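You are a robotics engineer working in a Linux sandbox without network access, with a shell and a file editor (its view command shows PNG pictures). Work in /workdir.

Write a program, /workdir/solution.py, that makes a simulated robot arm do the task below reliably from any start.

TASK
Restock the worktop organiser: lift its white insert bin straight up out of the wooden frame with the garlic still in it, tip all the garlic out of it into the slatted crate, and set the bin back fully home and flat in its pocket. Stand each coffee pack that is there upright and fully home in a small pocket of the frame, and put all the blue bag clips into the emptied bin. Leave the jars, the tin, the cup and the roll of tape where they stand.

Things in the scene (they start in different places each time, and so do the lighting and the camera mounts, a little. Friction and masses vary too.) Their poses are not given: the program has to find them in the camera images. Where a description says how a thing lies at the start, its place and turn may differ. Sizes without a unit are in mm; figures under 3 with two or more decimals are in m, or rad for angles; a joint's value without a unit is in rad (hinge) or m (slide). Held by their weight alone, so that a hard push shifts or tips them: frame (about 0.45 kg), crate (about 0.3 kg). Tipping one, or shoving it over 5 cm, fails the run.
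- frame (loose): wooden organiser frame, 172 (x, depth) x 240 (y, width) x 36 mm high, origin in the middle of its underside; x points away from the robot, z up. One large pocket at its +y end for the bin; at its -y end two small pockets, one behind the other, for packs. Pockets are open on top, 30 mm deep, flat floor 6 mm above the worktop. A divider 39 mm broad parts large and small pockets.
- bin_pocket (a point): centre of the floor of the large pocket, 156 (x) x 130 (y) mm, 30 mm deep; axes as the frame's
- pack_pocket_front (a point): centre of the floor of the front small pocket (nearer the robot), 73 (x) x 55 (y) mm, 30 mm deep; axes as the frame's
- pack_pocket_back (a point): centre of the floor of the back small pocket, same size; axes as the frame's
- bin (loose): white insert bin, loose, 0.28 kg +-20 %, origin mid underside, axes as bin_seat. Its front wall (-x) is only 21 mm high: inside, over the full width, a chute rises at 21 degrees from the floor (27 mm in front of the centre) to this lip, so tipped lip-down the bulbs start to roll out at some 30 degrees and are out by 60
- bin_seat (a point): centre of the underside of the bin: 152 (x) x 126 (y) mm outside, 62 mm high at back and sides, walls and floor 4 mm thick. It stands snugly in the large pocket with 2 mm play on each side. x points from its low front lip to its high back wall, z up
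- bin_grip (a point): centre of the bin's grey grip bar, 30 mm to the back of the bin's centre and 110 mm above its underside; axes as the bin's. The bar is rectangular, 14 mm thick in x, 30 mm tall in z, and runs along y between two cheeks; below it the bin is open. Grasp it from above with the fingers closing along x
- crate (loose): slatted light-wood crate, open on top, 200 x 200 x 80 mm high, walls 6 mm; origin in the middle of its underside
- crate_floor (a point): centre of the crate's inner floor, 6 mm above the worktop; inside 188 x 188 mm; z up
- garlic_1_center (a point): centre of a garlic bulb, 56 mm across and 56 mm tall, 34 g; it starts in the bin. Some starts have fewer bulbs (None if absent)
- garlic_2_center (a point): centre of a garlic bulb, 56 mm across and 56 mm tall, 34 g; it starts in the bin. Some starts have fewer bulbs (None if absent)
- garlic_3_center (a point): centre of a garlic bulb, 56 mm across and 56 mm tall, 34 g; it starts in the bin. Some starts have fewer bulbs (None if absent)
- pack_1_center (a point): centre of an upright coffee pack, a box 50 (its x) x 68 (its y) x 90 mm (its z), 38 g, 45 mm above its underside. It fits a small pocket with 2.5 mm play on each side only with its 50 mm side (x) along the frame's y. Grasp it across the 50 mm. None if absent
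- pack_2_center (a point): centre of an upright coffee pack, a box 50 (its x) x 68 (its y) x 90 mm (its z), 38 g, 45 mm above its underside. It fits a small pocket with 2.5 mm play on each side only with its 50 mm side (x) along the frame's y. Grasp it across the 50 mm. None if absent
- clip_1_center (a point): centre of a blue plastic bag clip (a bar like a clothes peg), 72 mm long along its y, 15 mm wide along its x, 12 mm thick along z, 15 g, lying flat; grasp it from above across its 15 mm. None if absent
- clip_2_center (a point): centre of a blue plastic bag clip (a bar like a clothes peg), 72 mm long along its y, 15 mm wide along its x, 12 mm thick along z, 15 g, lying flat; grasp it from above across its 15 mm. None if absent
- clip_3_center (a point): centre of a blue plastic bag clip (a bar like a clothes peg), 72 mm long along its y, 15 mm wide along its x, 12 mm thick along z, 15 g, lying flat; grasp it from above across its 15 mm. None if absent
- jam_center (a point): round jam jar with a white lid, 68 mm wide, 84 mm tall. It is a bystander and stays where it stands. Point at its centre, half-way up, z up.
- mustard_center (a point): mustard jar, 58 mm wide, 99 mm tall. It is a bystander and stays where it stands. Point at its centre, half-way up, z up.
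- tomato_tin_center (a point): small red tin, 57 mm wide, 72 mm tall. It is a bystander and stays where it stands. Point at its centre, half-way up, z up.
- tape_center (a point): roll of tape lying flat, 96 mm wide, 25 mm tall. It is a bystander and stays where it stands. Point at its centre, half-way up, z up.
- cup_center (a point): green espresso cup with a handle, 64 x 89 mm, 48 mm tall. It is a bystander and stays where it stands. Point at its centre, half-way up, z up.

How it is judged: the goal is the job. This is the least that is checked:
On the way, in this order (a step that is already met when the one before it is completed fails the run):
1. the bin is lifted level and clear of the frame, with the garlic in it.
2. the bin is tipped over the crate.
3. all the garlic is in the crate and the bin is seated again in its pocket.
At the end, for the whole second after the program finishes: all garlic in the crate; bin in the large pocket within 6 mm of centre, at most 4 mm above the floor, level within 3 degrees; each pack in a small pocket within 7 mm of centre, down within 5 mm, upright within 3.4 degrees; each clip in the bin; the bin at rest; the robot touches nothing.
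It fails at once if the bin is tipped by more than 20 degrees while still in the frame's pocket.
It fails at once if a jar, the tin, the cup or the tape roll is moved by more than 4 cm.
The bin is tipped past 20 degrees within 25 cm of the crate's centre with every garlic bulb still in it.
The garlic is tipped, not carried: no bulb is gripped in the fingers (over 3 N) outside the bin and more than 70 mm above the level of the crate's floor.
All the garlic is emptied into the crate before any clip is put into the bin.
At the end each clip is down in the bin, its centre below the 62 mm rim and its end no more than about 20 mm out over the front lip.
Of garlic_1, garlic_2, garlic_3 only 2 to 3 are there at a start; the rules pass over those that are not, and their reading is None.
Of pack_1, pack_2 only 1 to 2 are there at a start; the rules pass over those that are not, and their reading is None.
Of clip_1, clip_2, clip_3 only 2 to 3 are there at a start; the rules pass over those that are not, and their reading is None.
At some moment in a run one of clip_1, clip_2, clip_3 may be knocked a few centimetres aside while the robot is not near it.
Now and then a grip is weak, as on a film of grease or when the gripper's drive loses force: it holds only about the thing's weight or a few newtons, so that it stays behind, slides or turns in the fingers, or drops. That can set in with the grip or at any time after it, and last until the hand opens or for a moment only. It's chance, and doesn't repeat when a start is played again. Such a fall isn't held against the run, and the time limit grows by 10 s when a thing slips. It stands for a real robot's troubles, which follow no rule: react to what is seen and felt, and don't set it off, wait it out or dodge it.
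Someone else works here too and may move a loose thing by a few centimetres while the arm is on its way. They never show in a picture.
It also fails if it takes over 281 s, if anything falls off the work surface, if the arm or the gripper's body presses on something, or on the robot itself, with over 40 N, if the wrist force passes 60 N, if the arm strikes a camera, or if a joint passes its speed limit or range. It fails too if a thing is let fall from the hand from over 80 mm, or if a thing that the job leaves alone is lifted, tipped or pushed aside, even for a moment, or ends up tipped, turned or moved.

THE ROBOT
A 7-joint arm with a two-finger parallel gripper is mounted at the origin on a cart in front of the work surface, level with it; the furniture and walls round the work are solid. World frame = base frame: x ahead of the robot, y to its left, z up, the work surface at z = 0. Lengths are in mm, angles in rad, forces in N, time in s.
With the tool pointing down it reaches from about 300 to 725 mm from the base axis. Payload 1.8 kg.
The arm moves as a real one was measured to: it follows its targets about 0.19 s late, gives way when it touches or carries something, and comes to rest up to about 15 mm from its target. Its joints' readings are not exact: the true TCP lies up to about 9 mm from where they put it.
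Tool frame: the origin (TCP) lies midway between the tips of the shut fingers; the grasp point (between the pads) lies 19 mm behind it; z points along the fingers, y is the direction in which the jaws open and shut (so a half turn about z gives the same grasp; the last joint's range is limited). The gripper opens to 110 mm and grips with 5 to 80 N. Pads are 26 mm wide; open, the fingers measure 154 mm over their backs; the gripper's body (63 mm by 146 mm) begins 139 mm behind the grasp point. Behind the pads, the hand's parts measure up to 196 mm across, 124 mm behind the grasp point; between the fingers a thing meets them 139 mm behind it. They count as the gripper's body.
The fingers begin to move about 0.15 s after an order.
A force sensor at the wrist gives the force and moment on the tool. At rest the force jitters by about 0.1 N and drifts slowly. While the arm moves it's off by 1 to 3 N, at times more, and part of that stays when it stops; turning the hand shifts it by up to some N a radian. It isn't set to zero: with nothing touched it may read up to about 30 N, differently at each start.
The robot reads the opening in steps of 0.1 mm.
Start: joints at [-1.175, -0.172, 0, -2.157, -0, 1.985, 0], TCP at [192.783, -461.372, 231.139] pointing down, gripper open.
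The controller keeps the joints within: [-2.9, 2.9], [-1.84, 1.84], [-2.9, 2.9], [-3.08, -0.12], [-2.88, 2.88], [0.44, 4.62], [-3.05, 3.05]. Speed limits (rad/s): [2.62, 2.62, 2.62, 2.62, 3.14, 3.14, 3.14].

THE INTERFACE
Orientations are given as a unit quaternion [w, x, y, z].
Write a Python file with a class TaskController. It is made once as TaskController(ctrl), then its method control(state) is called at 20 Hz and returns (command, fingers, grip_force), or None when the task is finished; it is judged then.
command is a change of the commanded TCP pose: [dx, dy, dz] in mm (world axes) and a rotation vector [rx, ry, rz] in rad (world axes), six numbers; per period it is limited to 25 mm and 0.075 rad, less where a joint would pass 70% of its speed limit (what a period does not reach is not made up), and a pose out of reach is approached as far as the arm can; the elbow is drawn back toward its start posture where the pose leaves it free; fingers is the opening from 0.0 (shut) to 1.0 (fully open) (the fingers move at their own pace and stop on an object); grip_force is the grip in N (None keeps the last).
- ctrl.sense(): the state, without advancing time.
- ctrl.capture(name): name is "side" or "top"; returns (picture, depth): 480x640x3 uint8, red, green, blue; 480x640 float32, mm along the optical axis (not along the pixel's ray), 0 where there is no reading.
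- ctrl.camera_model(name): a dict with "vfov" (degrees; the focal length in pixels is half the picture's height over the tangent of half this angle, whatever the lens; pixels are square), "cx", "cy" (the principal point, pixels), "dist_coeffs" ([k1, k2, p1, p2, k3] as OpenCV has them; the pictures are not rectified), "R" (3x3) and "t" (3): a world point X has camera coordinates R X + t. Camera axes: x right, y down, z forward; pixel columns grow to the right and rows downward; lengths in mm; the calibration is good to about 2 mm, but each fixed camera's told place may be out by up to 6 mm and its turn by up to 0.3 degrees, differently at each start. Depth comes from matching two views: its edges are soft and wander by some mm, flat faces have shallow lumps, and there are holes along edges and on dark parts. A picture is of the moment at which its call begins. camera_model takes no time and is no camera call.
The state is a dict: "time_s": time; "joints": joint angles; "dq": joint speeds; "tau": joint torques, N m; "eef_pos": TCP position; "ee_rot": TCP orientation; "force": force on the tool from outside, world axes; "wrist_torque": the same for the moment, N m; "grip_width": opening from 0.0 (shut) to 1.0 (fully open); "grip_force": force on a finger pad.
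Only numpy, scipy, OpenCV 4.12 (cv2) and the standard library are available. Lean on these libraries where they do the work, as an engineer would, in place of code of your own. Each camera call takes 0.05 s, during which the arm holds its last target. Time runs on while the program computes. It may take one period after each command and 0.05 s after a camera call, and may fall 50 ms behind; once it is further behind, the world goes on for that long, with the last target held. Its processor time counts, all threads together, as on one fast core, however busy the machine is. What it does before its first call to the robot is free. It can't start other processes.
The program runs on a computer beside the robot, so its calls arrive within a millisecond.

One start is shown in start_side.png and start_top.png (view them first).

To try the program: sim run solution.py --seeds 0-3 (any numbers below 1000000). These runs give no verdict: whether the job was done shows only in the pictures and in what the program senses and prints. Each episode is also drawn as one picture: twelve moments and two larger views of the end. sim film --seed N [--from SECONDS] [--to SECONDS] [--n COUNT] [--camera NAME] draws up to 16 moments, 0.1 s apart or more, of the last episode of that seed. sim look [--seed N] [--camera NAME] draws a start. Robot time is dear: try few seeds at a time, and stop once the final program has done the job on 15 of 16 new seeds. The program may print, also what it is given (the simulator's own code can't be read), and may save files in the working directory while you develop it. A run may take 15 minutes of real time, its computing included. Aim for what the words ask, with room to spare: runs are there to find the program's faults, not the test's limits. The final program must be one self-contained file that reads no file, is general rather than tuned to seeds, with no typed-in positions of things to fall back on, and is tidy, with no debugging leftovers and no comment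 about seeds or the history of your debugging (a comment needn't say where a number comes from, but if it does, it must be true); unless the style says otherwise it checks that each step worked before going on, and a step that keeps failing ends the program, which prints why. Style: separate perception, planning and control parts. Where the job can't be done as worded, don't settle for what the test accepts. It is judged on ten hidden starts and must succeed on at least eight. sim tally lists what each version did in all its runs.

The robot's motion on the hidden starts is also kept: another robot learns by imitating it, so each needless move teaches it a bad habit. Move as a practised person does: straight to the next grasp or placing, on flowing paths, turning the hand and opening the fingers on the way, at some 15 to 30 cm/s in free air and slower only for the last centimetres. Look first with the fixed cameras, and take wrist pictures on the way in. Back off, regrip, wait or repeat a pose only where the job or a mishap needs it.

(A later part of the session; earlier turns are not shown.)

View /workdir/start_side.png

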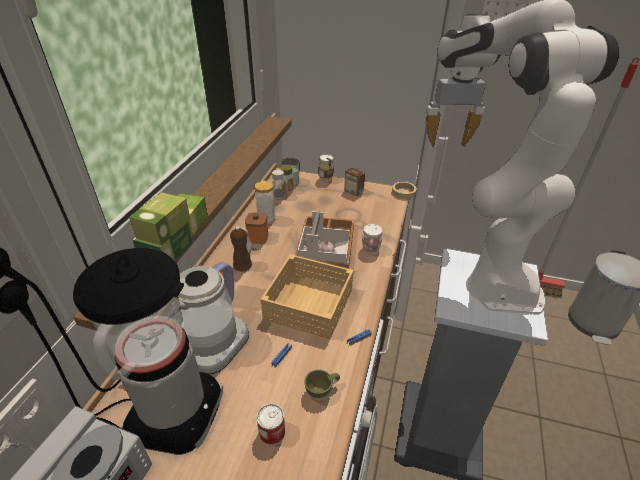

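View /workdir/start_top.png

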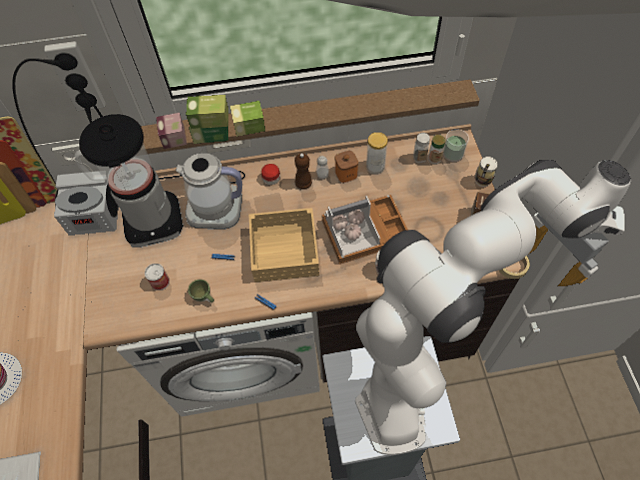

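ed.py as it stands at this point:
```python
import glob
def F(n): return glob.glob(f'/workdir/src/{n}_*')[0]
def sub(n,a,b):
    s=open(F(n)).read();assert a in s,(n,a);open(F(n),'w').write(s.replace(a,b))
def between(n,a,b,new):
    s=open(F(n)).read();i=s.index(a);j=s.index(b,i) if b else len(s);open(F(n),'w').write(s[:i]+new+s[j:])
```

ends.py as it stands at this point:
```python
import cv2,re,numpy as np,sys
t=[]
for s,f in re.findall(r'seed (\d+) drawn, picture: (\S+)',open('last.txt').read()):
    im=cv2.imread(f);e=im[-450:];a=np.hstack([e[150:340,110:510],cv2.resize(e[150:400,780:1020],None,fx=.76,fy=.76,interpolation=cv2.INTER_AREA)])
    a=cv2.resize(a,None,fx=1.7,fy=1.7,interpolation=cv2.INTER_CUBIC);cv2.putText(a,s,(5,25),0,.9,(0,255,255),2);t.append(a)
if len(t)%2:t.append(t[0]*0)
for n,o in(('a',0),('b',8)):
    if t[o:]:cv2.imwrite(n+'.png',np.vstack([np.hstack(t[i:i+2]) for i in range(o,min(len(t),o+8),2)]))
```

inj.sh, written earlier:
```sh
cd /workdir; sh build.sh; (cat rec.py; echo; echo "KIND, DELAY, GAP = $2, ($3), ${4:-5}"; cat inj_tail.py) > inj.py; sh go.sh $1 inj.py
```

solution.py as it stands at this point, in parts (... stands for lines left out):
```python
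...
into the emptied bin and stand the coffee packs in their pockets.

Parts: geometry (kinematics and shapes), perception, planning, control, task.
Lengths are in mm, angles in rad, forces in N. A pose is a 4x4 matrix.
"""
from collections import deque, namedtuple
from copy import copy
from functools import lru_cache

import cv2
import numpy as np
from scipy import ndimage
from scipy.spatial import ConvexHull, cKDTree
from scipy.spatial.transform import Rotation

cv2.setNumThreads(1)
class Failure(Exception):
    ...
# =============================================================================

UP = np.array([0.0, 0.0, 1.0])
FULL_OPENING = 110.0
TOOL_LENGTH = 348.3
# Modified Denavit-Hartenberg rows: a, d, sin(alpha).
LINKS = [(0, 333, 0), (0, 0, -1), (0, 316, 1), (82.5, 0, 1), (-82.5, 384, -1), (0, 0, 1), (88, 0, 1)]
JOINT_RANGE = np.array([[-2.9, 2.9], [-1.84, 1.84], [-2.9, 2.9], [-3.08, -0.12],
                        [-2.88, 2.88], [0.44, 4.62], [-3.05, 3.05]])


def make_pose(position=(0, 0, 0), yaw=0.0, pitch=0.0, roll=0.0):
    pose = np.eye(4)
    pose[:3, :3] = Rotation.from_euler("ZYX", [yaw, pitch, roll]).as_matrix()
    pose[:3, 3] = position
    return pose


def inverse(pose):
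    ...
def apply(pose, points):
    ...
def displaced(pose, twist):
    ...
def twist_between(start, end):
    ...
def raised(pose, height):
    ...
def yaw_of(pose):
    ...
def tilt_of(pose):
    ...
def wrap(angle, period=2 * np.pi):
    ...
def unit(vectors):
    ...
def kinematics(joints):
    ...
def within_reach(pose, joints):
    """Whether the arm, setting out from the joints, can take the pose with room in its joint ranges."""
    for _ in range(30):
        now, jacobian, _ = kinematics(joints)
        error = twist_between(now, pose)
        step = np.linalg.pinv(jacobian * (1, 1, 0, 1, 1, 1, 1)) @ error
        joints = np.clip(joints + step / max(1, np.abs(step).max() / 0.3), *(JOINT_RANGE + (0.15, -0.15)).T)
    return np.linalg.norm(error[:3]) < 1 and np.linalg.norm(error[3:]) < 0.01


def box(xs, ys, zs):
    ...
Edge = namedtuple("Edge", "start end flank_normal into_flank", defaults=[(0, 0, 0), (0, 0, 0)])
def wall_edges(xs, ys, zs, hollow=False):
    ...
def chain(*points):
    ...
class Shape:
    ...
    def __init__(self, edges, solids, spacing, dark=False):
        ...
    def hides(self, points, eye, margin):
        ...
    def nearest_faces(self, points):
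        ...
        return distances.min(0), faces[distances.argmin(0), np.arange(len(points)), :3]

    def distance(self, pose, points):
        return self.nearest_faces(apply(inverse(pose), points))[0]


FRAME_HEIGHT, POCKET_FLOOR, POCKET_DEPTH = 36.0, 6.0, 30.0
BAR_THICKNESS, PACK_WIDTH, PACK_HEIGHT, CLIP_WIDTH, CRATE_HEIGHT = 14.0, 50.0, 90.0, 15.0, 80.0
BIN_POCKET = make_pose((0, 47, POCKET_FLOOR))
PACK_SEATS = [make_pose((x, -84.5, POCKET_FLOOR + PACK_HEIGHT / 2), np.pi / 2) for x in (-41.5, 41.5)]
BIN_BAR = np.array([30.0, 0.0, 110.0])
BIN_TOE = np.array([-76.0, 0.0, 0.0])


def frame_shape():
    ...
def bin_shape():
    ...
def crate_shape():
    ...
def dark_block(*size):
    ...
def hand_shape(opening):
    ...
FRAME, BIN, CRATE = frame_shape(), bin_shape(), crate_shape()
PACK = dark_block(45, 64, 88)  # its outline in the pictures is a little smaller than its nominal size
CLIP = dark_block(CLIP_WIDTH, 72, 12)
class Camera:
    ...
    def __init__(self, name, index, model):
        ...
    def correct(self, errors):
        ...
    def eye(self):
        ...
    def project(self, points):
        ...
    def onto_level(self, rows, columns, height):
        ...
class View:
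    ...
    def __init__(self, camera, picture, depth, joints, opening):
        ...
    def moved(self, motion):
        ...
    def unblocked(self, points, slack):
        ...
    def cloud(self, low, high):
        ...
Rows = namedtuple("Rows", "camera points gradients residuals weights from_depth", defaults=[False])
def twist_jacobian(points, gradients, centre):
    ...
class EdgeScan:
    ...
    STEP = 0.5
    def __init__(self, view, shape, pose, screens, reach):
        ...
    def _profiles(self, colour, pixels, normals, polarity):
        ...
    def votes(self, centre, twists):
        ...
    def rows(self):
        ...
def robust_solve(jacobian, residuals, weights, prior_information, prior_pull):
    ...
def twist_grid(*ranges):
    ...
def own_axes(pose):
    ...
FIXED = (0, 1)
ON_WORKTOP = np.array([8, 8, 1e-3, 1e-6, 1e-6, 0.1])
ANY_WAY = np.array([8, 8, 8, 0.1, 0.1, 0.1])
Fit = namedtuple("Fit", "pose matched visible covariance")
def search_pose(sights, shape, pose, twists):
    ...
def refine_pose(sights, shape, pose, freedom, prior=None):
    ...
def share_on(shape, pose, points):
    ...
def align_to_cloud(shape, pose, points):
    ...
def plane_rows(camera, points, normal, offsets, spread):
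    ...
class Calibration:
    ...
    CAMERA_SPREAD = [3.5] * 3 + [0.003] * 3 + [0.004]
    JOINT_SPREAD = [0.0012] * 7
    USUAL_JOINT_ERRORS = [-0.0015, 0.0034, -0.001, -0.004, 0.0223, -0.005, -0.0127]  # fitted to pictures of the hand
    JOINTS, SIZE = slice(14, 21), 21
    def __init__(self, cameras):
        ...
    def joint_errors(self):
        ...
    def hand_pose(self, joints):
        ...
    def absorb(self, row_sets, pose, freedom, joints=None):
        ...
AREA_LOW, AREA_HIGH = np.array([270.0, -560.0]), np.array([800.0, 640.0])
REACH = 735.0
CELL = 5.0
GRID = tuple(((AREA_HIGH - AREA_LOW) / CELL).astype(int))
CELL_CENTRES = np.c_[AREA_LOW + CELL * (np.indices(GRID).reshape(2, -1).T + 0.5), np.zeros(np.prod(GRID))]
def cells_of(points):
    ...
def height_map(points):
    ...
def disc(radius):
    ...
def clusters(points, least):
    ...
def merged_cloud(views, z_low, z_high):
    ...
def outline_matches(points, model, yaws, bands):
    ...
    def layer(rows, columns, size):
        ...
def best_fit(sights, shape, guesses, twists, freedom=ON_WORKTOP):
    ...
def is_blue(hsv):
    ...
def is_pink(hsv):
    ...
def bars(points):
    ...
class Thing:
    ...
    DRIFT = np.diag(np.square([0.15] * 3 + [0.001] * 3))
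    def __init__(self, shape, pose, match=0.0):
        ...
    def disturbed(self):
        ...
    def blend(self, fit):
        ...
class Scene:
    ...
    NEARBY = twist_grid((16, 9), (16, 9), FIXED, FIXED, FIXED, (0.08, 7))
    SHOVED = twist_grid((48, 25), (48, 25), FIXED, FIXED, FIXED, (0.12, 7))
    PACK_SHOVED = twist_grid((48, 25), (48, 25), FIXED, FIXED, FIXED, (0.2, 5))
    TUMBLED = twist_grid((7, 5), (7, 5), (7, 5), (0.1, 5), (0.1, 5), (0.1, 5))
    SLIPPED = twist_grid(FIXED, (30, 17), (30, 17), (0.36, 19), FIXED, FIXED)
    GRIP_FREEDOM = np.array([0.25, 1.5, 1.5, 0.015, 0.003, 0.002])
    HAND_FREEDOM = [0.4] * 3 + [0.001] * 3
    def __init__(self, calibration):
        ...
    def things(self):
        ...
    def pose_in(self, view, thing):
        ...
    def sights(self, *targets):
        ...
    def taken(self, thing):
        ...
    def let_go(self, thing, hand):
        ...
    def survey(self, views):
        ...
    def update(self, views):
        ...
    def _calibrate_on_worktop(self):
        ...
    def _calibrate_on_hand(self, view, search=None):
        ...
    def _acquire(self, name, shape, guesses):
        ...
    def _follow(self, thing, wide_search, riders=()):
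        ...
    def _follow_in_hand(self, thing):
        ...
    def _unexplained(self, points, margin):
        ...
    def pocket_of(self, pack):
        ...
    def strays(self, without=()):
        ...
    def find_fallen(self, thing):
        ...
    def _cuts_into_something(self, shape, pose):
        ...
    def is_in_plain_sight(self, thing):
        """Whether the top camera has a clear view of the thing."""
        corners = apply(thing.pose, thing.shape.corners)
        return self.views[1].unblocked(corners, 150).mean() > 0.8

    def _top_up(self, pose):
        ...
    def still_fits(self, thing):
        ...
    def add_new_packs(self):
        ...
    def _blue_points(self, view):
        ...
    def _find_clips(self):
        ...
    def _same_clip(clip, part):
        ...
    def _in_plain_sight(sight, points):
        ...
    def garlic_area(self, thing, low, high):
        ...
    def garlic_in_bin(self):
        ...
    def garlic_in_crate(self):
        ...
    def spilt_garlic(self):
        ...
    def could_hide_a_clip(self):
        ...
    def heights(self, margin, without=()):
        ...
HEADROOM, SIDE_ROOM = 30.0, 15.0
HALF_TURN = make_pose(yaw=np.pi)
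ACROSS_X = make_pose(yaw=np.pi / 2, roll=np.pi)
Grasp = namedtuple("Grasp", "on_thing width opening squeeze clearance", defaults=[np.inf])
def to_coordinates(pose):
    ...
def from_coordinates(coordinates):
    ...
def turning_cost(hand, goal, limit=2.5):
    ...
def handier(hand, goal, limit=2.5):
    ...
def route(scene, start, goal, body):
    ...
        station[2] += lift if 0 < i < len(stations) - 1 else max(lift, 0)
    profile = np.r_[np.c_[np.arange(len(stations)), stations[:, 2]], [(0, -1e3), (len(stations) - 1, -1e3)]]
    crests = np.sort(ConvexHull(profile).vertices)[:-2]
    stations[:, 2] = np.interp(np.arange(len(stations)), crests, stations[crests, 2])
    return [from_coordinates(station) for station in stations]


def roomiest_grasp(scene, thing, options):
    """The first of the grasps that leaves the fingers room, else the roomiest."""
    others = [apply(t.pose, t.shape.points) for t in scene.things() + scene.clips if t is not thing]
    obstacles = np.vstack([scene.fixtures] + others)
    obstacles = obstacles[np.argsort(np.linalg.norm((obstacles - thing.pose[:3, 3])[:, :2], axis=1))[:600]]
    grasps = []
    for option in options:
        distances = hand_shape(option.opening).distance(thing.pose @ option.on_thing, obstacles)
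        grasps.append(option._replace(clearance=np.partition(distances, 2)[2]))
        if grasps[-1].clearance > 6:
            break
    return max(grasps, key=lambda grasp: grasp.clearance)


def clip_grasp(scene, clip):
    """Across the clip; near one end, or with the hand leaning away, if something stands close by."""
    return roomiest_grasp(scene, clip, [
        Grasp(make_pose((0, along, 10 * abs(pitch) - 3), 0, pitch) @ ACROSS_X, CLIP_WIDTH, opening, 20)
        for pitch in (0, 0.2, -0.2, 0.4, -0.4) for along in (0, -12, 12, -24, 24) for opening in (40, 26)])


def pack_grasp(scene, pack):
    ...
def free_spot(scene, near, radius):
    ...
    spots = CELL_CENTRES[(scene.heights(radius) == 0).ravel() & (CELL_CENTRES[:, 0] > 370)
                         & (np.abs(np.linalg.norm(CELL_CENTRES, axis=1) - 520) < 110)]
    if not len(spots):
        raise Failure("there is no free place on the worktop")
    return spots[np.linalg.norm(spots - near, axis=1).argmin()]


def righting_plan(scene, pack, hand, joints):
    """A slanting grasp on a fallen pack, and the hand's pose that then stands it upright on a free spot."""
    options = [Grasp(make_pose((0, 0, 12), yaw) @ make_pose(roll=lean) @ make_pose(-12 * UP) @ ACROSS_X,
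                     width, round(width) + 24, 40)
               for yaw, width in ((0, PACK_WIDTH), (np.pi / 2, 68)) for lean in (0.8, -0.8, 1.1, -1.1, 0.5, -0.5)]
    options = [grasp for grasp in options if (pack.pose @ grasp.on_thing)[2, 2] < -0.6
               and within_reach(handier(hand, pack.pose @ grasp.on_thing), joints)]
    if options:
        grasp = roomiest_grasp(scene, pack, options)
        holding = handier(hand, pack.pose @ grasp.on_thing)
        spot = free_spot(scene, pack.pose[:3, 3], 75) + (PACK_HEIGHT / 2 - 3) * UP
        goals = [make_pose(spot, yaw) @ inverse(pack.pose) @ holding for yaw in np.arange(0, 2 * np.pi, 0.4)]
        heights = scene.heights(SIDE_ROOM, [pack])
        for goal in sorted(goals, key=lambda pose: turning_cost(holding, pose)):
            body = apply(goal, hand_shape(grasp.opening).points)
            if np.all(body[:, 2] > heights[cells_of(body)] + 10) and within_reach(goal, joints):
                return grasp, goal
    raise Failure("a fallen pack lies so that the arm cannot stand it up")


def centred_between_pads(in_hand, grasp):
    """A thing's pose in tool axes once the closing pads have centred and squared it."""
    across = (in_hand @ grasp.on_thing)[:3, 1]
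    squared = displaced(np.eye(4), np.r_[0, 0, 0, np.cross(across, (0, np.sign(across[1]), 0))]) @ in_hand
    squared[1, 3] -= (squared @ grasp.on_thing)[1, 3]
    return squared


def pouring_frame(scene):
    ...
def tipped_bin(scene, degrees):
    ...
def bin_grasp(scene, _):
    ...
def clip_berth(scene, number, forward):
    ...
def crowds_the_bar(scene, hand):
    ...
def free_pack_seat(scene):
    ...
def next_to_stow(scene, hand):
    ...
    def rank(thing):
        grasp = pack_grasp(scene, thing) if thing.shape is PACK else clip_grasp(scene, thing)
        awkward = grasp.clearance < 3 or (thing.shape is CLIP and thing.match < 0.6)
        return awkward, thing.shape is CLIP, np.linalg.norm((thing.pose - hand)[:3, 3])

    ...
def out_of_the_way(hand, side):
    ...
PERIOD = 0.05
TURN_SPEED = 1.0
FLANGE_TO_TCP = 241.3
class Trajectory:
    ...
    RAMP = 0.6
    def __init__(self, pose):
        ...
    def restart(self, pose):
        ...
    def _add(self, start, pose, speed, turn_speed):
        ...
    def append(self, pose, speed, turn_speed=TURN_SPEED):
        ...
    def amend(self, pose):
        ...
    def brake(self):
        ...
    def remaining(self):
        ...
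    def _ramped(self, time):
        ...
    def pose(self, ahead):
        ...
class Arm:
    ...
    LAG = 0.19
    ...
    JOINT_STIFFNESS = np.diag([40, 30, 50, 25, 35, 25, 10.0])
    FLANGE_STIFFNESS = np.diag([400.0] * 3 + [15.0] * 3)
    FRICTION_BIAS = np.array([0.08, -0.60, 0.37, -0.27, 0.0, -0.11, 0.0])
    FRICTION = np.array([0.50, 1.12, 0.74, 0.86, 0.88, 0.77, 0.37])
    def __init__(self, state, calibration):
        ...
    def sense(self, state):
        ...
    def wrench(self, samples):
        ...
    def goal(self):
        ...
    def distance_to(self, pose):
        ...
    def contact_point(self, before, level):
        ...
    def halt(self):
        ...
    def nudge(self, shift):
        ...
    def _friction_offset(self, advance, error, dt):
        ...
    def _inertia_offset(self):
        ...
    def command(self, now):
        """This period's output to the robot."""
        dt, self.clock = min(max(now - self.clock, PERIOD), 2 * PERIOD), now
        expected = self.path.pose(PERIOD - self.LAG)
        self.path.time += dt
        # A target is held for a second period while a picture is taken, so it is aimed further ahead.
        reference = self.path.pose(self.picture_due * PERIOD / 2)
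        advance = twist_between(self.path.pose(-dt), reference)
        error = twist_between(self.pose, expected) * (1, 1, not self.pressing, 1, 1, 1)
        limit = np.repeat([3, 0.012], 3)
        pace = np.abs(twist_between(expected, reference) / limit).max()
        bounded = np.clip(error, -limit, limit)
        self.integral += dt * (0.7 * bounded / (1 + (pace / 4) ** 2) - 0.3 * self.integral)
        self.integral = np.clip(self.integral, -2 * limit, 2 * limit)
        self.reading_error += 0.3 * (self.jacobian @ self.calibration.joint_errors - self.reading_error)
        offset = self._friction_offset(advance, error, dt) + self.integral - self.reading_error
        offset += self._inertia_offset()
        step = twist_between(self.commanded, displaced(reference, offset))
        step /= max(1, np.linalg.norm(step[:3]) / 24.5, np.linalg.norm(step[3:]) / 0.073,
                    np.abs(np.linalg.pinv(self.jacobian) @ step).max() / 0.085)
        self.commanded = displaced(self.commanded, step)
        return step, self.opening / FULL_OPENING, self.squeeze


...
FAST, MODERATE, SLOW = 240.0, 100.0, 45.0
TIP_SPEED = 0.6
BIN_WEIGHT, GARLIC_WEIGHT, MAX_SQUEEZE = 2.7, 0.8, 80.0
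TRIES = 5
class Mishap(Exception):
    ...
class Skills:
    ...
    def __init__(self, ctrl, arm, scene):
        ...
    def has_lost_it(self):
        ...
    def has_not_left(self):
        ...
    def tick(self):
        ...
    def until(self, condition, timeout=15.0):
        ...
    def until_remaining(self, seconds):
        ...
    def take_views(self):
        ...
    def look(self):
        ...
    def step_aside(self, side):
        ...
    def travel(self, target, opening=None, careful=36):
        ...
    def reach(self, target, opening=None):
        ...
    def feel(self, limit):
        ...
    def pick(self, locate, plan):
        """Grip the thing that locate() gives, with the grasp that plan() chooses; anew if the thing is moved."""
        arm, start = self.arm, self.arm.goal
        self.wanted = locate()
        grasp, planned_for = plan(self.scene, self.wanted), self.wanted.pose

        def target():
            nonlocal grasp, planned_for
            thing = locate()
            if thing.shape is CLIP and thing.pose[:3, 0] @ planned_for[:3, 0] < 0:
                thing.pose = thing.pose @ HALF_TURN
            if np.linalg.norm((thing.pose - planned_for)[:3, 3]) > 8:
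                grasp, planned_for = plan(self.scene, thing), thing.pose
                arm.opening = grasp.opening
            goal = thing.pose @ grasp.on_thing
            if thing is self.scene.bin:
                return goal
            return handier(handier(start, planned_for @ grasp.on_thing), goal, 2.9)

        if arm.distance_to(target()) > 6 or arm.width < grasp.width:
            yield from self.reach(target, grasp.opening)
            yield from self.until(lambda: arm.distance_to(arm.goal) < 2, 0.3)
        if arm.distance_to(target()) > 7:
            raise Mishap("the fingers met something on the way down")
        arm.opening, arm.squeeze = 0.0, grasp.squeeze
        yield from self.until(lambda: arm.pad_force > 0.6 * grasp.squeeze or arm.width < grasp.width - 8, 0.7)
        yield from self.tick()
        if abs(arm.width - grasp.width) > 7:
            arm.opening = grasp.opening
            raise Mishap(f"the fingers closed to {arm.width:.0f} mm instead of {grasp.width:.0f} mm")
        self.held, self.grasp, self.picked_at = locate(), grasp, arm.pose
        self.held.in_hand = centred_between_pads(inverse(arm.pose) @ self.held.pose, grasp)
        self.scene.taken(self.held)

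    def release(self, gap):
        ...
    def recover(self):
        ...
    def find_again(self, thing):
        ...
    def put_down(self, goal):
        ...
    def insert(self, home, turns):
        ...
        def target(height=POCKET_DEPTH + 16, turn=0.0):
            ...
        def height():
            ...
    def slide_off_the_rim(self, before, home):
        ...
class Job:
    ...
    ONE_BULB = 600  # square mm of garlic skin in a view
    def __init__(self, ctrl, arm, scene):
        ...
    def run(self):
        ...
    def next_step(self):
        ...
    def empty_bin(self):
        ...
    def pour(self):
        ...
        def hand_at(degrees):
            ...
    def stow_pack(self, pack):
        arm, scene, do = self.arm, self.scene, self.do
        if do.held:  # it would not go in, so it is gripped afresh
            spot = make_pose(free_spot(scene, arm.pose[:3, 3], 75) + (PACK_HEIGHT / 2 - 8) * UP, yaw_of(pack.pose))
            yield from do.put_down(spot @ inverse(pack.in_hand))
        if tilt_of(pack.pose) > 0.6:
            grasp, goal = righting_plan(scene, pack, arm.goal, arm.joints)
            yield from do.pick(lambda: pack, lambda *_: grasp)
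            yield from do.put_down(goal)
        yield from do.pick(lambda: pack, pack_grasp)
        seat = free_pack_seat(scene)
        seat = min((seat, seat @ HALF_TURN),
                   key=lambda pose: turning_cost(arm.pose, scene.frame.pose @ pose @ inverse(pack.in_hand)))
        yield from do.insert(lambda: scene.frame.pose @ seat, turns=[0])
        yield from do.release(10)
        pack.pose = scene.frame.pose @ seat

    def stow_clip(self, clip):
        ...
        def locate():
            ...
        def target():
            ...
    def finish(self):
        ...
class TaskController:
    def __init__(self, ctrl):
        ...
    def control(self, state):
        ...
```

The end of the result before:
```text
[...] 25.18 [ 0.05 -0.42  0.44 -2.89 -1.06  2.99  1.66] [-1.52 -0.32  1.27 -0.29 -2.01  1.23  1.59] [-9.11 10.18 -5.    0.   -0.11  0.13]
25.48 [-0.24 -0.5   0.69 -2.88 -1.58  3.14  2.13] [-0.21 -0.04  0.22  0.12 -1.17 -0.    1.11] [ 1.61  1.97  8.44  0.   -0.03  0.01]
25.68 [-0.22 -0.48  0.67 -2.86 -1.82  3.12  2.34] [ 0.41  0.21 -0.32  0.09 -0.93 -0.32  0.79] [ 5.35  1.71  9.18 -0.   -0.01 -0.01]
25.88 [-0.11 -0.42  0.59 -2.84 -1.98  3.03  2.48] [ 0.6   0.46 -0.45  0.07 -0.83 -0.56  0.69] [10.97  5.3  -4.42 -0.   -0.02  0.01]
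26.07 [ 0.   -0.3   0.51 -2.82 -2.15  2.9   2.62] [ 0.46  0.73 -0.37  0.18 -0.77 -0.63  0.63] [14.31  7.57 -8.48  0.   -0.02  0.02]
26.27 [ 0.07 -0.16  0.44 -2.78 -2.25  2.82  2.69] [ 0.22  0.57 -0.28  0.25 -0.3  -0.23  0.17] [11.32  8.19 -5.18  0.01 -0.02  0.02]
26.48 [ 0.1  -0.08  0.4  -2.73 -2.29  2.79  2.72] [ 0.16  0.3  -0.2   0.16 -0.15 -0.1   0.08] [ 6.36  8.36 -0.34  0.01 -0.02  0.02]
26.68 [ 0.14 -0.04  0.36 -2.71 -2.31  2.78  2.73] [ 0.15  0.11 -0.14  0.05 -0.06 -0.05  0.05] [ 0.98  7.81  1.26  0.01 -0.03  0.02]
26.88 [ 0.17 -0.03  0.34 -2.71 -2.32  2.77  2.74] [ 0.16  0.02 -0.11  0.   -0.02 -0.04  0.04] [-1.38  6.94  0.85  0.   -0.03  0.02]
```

```bash
cd /workdir && python - <<'E'
from ed import *
sub(1,"from functools import lru_cache\n","from functools import lru_cache\nfrom itertools import product\n")
between(1,"JOINT_RANGE =","\n\ndef make_pose","""# Well inside the joints' limits, with the wrist neither folded nor stretched straight.
EASY_RANGE = np.array([[-2.7, 2.7], [-1.7, 1.7], [-2.7, 2.7], [-2.85, -0.4], [-2.7, 2.7], [1.1, 2.8], [-2.85, 2.85]])
""")
sub(1,"*(JOINT_RANGE + (0.15, -0.15)).T)","*EASY_RANGE.T)")
sub(1,"can take the pose with room in its joint ranges.","can take the pose with ease.")
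sub(1,"BAR_THICKNESS, PACK_WIDTH, PACK_HEIGHT, CLIP_WIDTH, CRATE_HEIGHT = 14.0, 50.0, 90.0, 15.0, 80.0","BAR_THICKNESS, CLIP_WIDTH, CRATE_HEIGHT = 14.0, 15.0, 80.0\nPACK_WIDTH, PACK_LENGTH, PACK_HEIGHT = 50.0, 68.0, 90.0")
sub(3,"""        corners = apply(thing.pose, thing.shape.corners)
        return self.views[1].unblocked(corners, 150).mean() > 0.8""","""        return self.views[1].unblocked(apply(thing.pose, thing.shape.points), 150).mean() > 0.6""")
between(4,"def roomiest_grasp","def clip_grasp",'''def wrist_has_room(scene, hand):
    """Whether a leaning hand keeps the wrist over the worktop and away from tall things."""
    wrist = apply(hand, -TOOL_LENGTH * UP)
    in_area = wrist[0] < AREA_HIGH[0] - 60 and AREA_LOW[1] + 60 < wrist[1] < AREA_HIGH[1]
    return hand[2, 2] < -0.99 or in_area and np.linalg.norm(scene.fixtures - wrist, axis=1).min() > 150


def roomiest_grasp(scene, thing, options):
    """The first of the grasps that leaves the fingers room to come down and close, else the roomiest."""
    others = [apply(t.pose, t.shape.points) for t in scene.things() + scene.clips if t is not thing]
    obstacles = np.vstack([scene.fixtures] + others)
    obstacles = obstacles[np.argsort(np.linalg.norm((obstacles - thing.pose[:3, 3])[:, :2], axis=1))[:600]]
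    grasps = []
    for option in options:
        hand = thing.pose @ option.on_thing
        distances = np.minimum(*(hand_shape(gap).distance(hand, obstacles) for gap in (option.opening, option.width)))
        clearance = np.partition(distances, 2)[2] if wrist_has_room(scene, hand) else -np.inf
        grasps.append(option._replace(clearance=clearance))
        if clearance > 6:
            break
    return max(grasps, key=lambda grasp: grasp.clearance)


''')
between(4,"def righting_plan","def centred_between",'''def slanting_grasp(width, lean):
    """Across a pack's width or length, with the hand leaning away from the pack's own upright."""
    on_pack = make_pose(12 * np.cos(lean) * UP, np.pi / 2 * (width == PACK_LENGTH), 0, lean) @ make_pose(-8 * UP)
    return Grasp(on_pack @ ACROSS_X, width, width + 22, 40)


def righting_plan(scene, pack, hand, joints):
    """A grasp on a fallen pack, and the hand's pose that then stands the pack upright on a free spot.

    If no grasp allows that, the pack is first laid down there in such a way that one does.
    """
    heights, spot = scene.heights(SIDE_ROOM, [pack]), free_spot(scene, pack.pose[:3, 3], 75)

    def is_open(pose):
        body = apply(pose, hand_shape(FULL_OPENING).points)
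        return np.all(body[:, 2] > heights[cells_of(body)]) and wrist_has_room(scene, pose) and within_reach(pose, joints)

    for lean, width, sign in product((0.8, 0.5, 1.0, 0.2, 1.57, 1.2, 2.0, 2.4), (PACK_WIDTH, PACK_LENGTH), (1, -1)):
        grasp = roomiest_grasp(scene, pack, [slanting_grasp(width, sign * lean)])
        holding = handier(hand, pack.pose @ grasp.on_thing)
        lowest = apply(holding, hand_shape(grasp.opening).corners)[:, 2].min()
        if holding[2, 2] > -0.6 or min(grasp.clearance, lowest) < 2 or not within_reach(holding, joints):
            continue
        rest = np.eye(4) if lean <= 1 else ACROSS_X @ inverse(slanting_grasp(width, sign * np.pi / 2).on_thing)
        rest = raised(rest, -2 - apply(rest, PACK.corners)[:, 2].min())
        on_pack = inverse(pack.pose) @ holding
        places = [make_pose(spot, yaw) @ rest for yaw in np.arange(0, 2 * np.pi, 0.4)]
        for place in sorted(places, key=lambda pose: turning_cost(holding, pose @ on_pack)):
            goal, next_hold = place @ on_pack, place @ slanting_grasp(width, sign * 0.8).on_thing
            if is_open(goal) and (lean <= 1 or is_open(handier(goal, next_hold))):
                return grasp, goal
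    raise Failure("a fallen pack lies so that the arm cannot stand it up")


''')
sub(6,"""        if tilt_of(pack.pose) > 0.6:
            grasp, goal = righting_plan(scene, pack, arm.goal, arm.joints)
            yield from do.pick(lambda: pack, lambda *_: grasp)
            yield from do.put_down(goal)
""","""        if tilt_of(pack.pose) > (0.4 if pack_grasp(scene, pack).clearance > 2 else 0.1):
            grasp, goal = righting_plan(scene, pack, arm.goal, arm.joints)
            yield from do.pick(lambda: pack, lambda *_: grasp)
            yield from do.put_down(goal)
            return
""")
sub(6,"if abs(arm.width - grasp.width) > 7:","if not -7 < arm.width - grasp.width < 3:")
sub(5,"""        self.reading_error += 0.3""","""        # What the robot did not reach of a command is not made up, so a large lasting error is added again.
        lost = error - np.clip(error, -2 * limit, 2 * limit)
        self.commanded = displaced(self.commanded, -1.5 * dt * lost / (1 + pace ** 2))
        self.reading_error += 0.3""")
sub(4,"""        awkward = grasp.clearance < 3 or (thing.shape is CLIP and thing.match < 0.6)""","""        awkward = grasp.clearance < 3 and tilt_of(thing.pose) < 0.1 or thing.shape is CLIP and thing.match < 0.6""")
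E
sh inj.sh 33,40,41,42-44 PACK 0.7,3.0 | grep -v 'clip w\|bin w'; python ends.py
```

View /workdir/a.png

```text
seed 33: stopped at 34.80 s: the arm or the gripper's body pressed on something with over 40 N (34.8 s, 1.44 s of it while the program computed)
  {'wrist_N': 13.72, 'joint_speed': 0.69}; upsets: ['crate was moved 18 mm at 6.5 s']
  printed:
      19.1 got pack w47.8 at [530.3 397.5  58.7] frame [ 494.6 -259.4] rel [-28.2 657.2  45. ] m0.93
      INJECT 20.3 (+1.1) [530.6 300.7 131.2]
    Mishap at 21.1 s: it slipped out of the fingers
      21.1 put pack w27.0 at [505.8 111.1 179.4] frame [ 494.6 -259.4] rel [-25.1 369.9 165.7] m0.93
    Mishap at 26.9 s: the fingers met something on the way down
seed 40: ran (70.27 s, 1.27 s of it while the program computed)
  {'wrist_N': 7.37, 'joint_speed': 0.67}; upsets: ['clip_2 knocked at 19.4 s']
  printed:
      18.3 got pack w47.8 at [ 537.6 -432.7   59.8] frame [ 543.5 -178.3] rel [  38.4 -252.6   45. ] m0.79
      INJECT 19.3 (+0.9) [ 531.7 -379.1  106.9]
    Mishap at 20.0 s: it slipped out of the fingers
      20.1 put pack w27.0 at [ 491.1 -257.9  119. ] frame [ 543.5 -178.3] rel [-37.5 -87.6 104.2] m0.79
      26.0 got pack w66.3 at [ 472.8 -400.1   18.1] frame [ 543.6 -178.4] rel [ -31.7 -232.4   23.2] m0.63
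      28.9 put pack w66.3 at [ 389.8 -330.3   46. ] frame [ 543.6 -178.7] rel [-129.  -179.2   44.1] m0.63
      34.0 got pack w47.8 at [ 384.2 -333.    58.5] frame [ 543.7 -178.8] rel [-130.3 -179.4   43.2] m0.90
      37.5 put pack w47.8 at [ 487.6 -254.6   64.2] frame [ 543.8 -178.7] rel [-42.  -84.6  48.7] m0.90
      43.1 got pack w47.8 at [429.1 424.5  59. ] frame [ 543.6 -179.5] rel [-217.5  575.6   45. ] m0.91
    DBG contact [0.8 0.4] [-1.4 -0.4  6.7] [ 569.8 -268.3   94.1]
      50.9 put pack w47.8 at [ 569.6 -271.    64.6] frame [ 543.7 -179.1] rel [ 42.5 -85.9  51.1] m0.91
    Done: 2 pack(s) and 2 clips put away
    key 14074
seed 41: ran (82.5 s, 2.25 s of it while the program computed)
  {'wrist_N': 18.78, 'joint_speed': 0.62}; upsets: ['crate was moved 15 mm at 2.7 s']
  printed:
    Mishap at 5.9 s: the grip gave way
      21.7 got pack w47.8 at [ 553.6 -354.1   58.6] frame [524.4 180.4] rel [ -41.7 -534.    45. ] m0.86
      INJECT 23.9 (+2.2) [510.4  -5.8 165.4]
    Mishap at 24.7 s: it slipped out of the fingers
      24.8 put pack w27.0 at [493.3  91.3 114.3] frame [524.4 180.5] rel [-24.2 -84.4  93.9] m0.86
      30.7 got pack w65.1 at [527.7  22.1  69.6] frame [524.4 180.6] rel [ -17.  -151.8   69.1] m0.72
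      33.9 put pack w65.2 at [568.7 -82.3 108.1] frame [524.4 180.6] rel [  13.  -269.7  105. ] m0.72
    Mishap at 33.9 s: the hand ran into something
      43.7 got pack w48.1 at [ 550.9 -136.8   35.7] frame [524.3 180.4] rel [ -15.9 -318.3   42.3] m0.66
      47.1 put pack w48.1 at [ 425.3 -156.7   34. ] frame [524.3 180.4] rel [-144.4 -321.6   39.1] m0.66
      51.8 got pack w47.7 at [ 422.6 -158.4   26. ] frame [524.3 180.4] rel [-141.7 -321.2   34.2] m0.81
      54.3 put pack w47.7 at [ 428.3 -262.8   49. ] frame [524.3 180.4] rel [-146.1 -424.4   45. ] m0.81
      58.6 got pack w47.8 at [ 436.5 -263.4   58.2] frame [524.4 180.4] rel [-144.4 -428.8   44.7] m0.81
      64.2 put pack w45.6 at [496.2  91.2  68.1] frame [524.4 180.5] rel [-41.6 -84.8  52.1] m0.81
    Done: 1 pack(s) and 2 clips put away
    key 16124
seed 42: ran (25.39 s, 1.09 s of it while the program computed)
  {'wrist_N': 8.01, 'joint_speed': 0.52}
  printed:
      19.8 got pack w47.9 at [412.9 468.9  59.1] frame [510.9 186.6] rel [-73.9 288.8  45. ] m0.88
      INJECT 20.5 (+0.7) [419.7 455.6  88.4]
    Mishap at 21.3 s: it slipped out of the fingers
      21.3 put pack w27.1 at [437.2 363.3 144.5] frame [510.9 186.6] rel [-58.5 180.9 130.5] m0.88
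    Stopped: a fallen pack lies so that the arm cannot stand it up
    key 13238
seed 43: ran (77.85 s, 2.15 s of it while the program computed)
  {'wrist_N': 7.95, 'joint_speed': 0.57}; upsets: ['clip_3 knocked at 32.9 s']
  printed:
      20.2 got pack w47.8 at [ 341.4 -304.8   58.8] frame [572.  70.] rel [-278.4 -340.7   45. ] m0.81
      INJECT 21.6 (+1.4) [ 422.9 -188.6  168.8]
    Mishap at 22.3 s: it slipped out of the fingers
      22.4 put pack w27.1 at [519.7 -44.  142. ] frame [572.  70.] rel [ -68.8 -106.2  128.9] m0.81
      36.5 got pack w65.0 at [415.7 -59.6  17.9] frame [571.6  69.9] rel [-171.7 -107.    25.9] m0.53
      39.4 put pack w65.0 at [393.9 120.8  18.1] frame [571.7  69.9] rel [-169.5   74.6   26.2] m0.53
      43.6 got pack w65.1 at [396.9 128.3  23.8] frame [571.7  69.9] rel [-165.2   78.8   29.2] m0.90
      46.3 put pack w65.1 at [368.3 257.   53.1] frame [571.8  70. ] rel [-175.2  207.7   50.1] m0.90
      51.2 got pack w47.8 at [366.3 265.2  59.3] frame [571.7  69.8] rel [-176.2  219.7   44.3] m0.89
      55.3 put pack w47.8 at [540.4 -20.   65.2] frame [571.6  69.8] rel [-42.2 -84.8  50.4] m0.89
    Done: 1 pack(s) and 2 clips put away
    key 18637
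seed 44: ran (25.81 s, 0.91 s of it while the program computed)
  {'wrist_N': 8.13, 'joint_speed': 0.49}
  printed:
      19.6 got pack w47.8 at [508.4 211.2  59.2] frame [493.2  25.1] rel [ 40.  177.9  45. ] m0.85
      INJECT 21.1 (+1.5) [504.1 120.  218.8]
    Mishap at 21.9 s: it slipped out of the fingers
      21.9 put pack w27.0 at [482.9 -40.7 175.9] frame [493.1  25.1] rel [-31.7 -62.7 161.8] m0.85
    Stopped: a fallen pack lies so that the arm cannot stand it up
    key 17610
6 run
```

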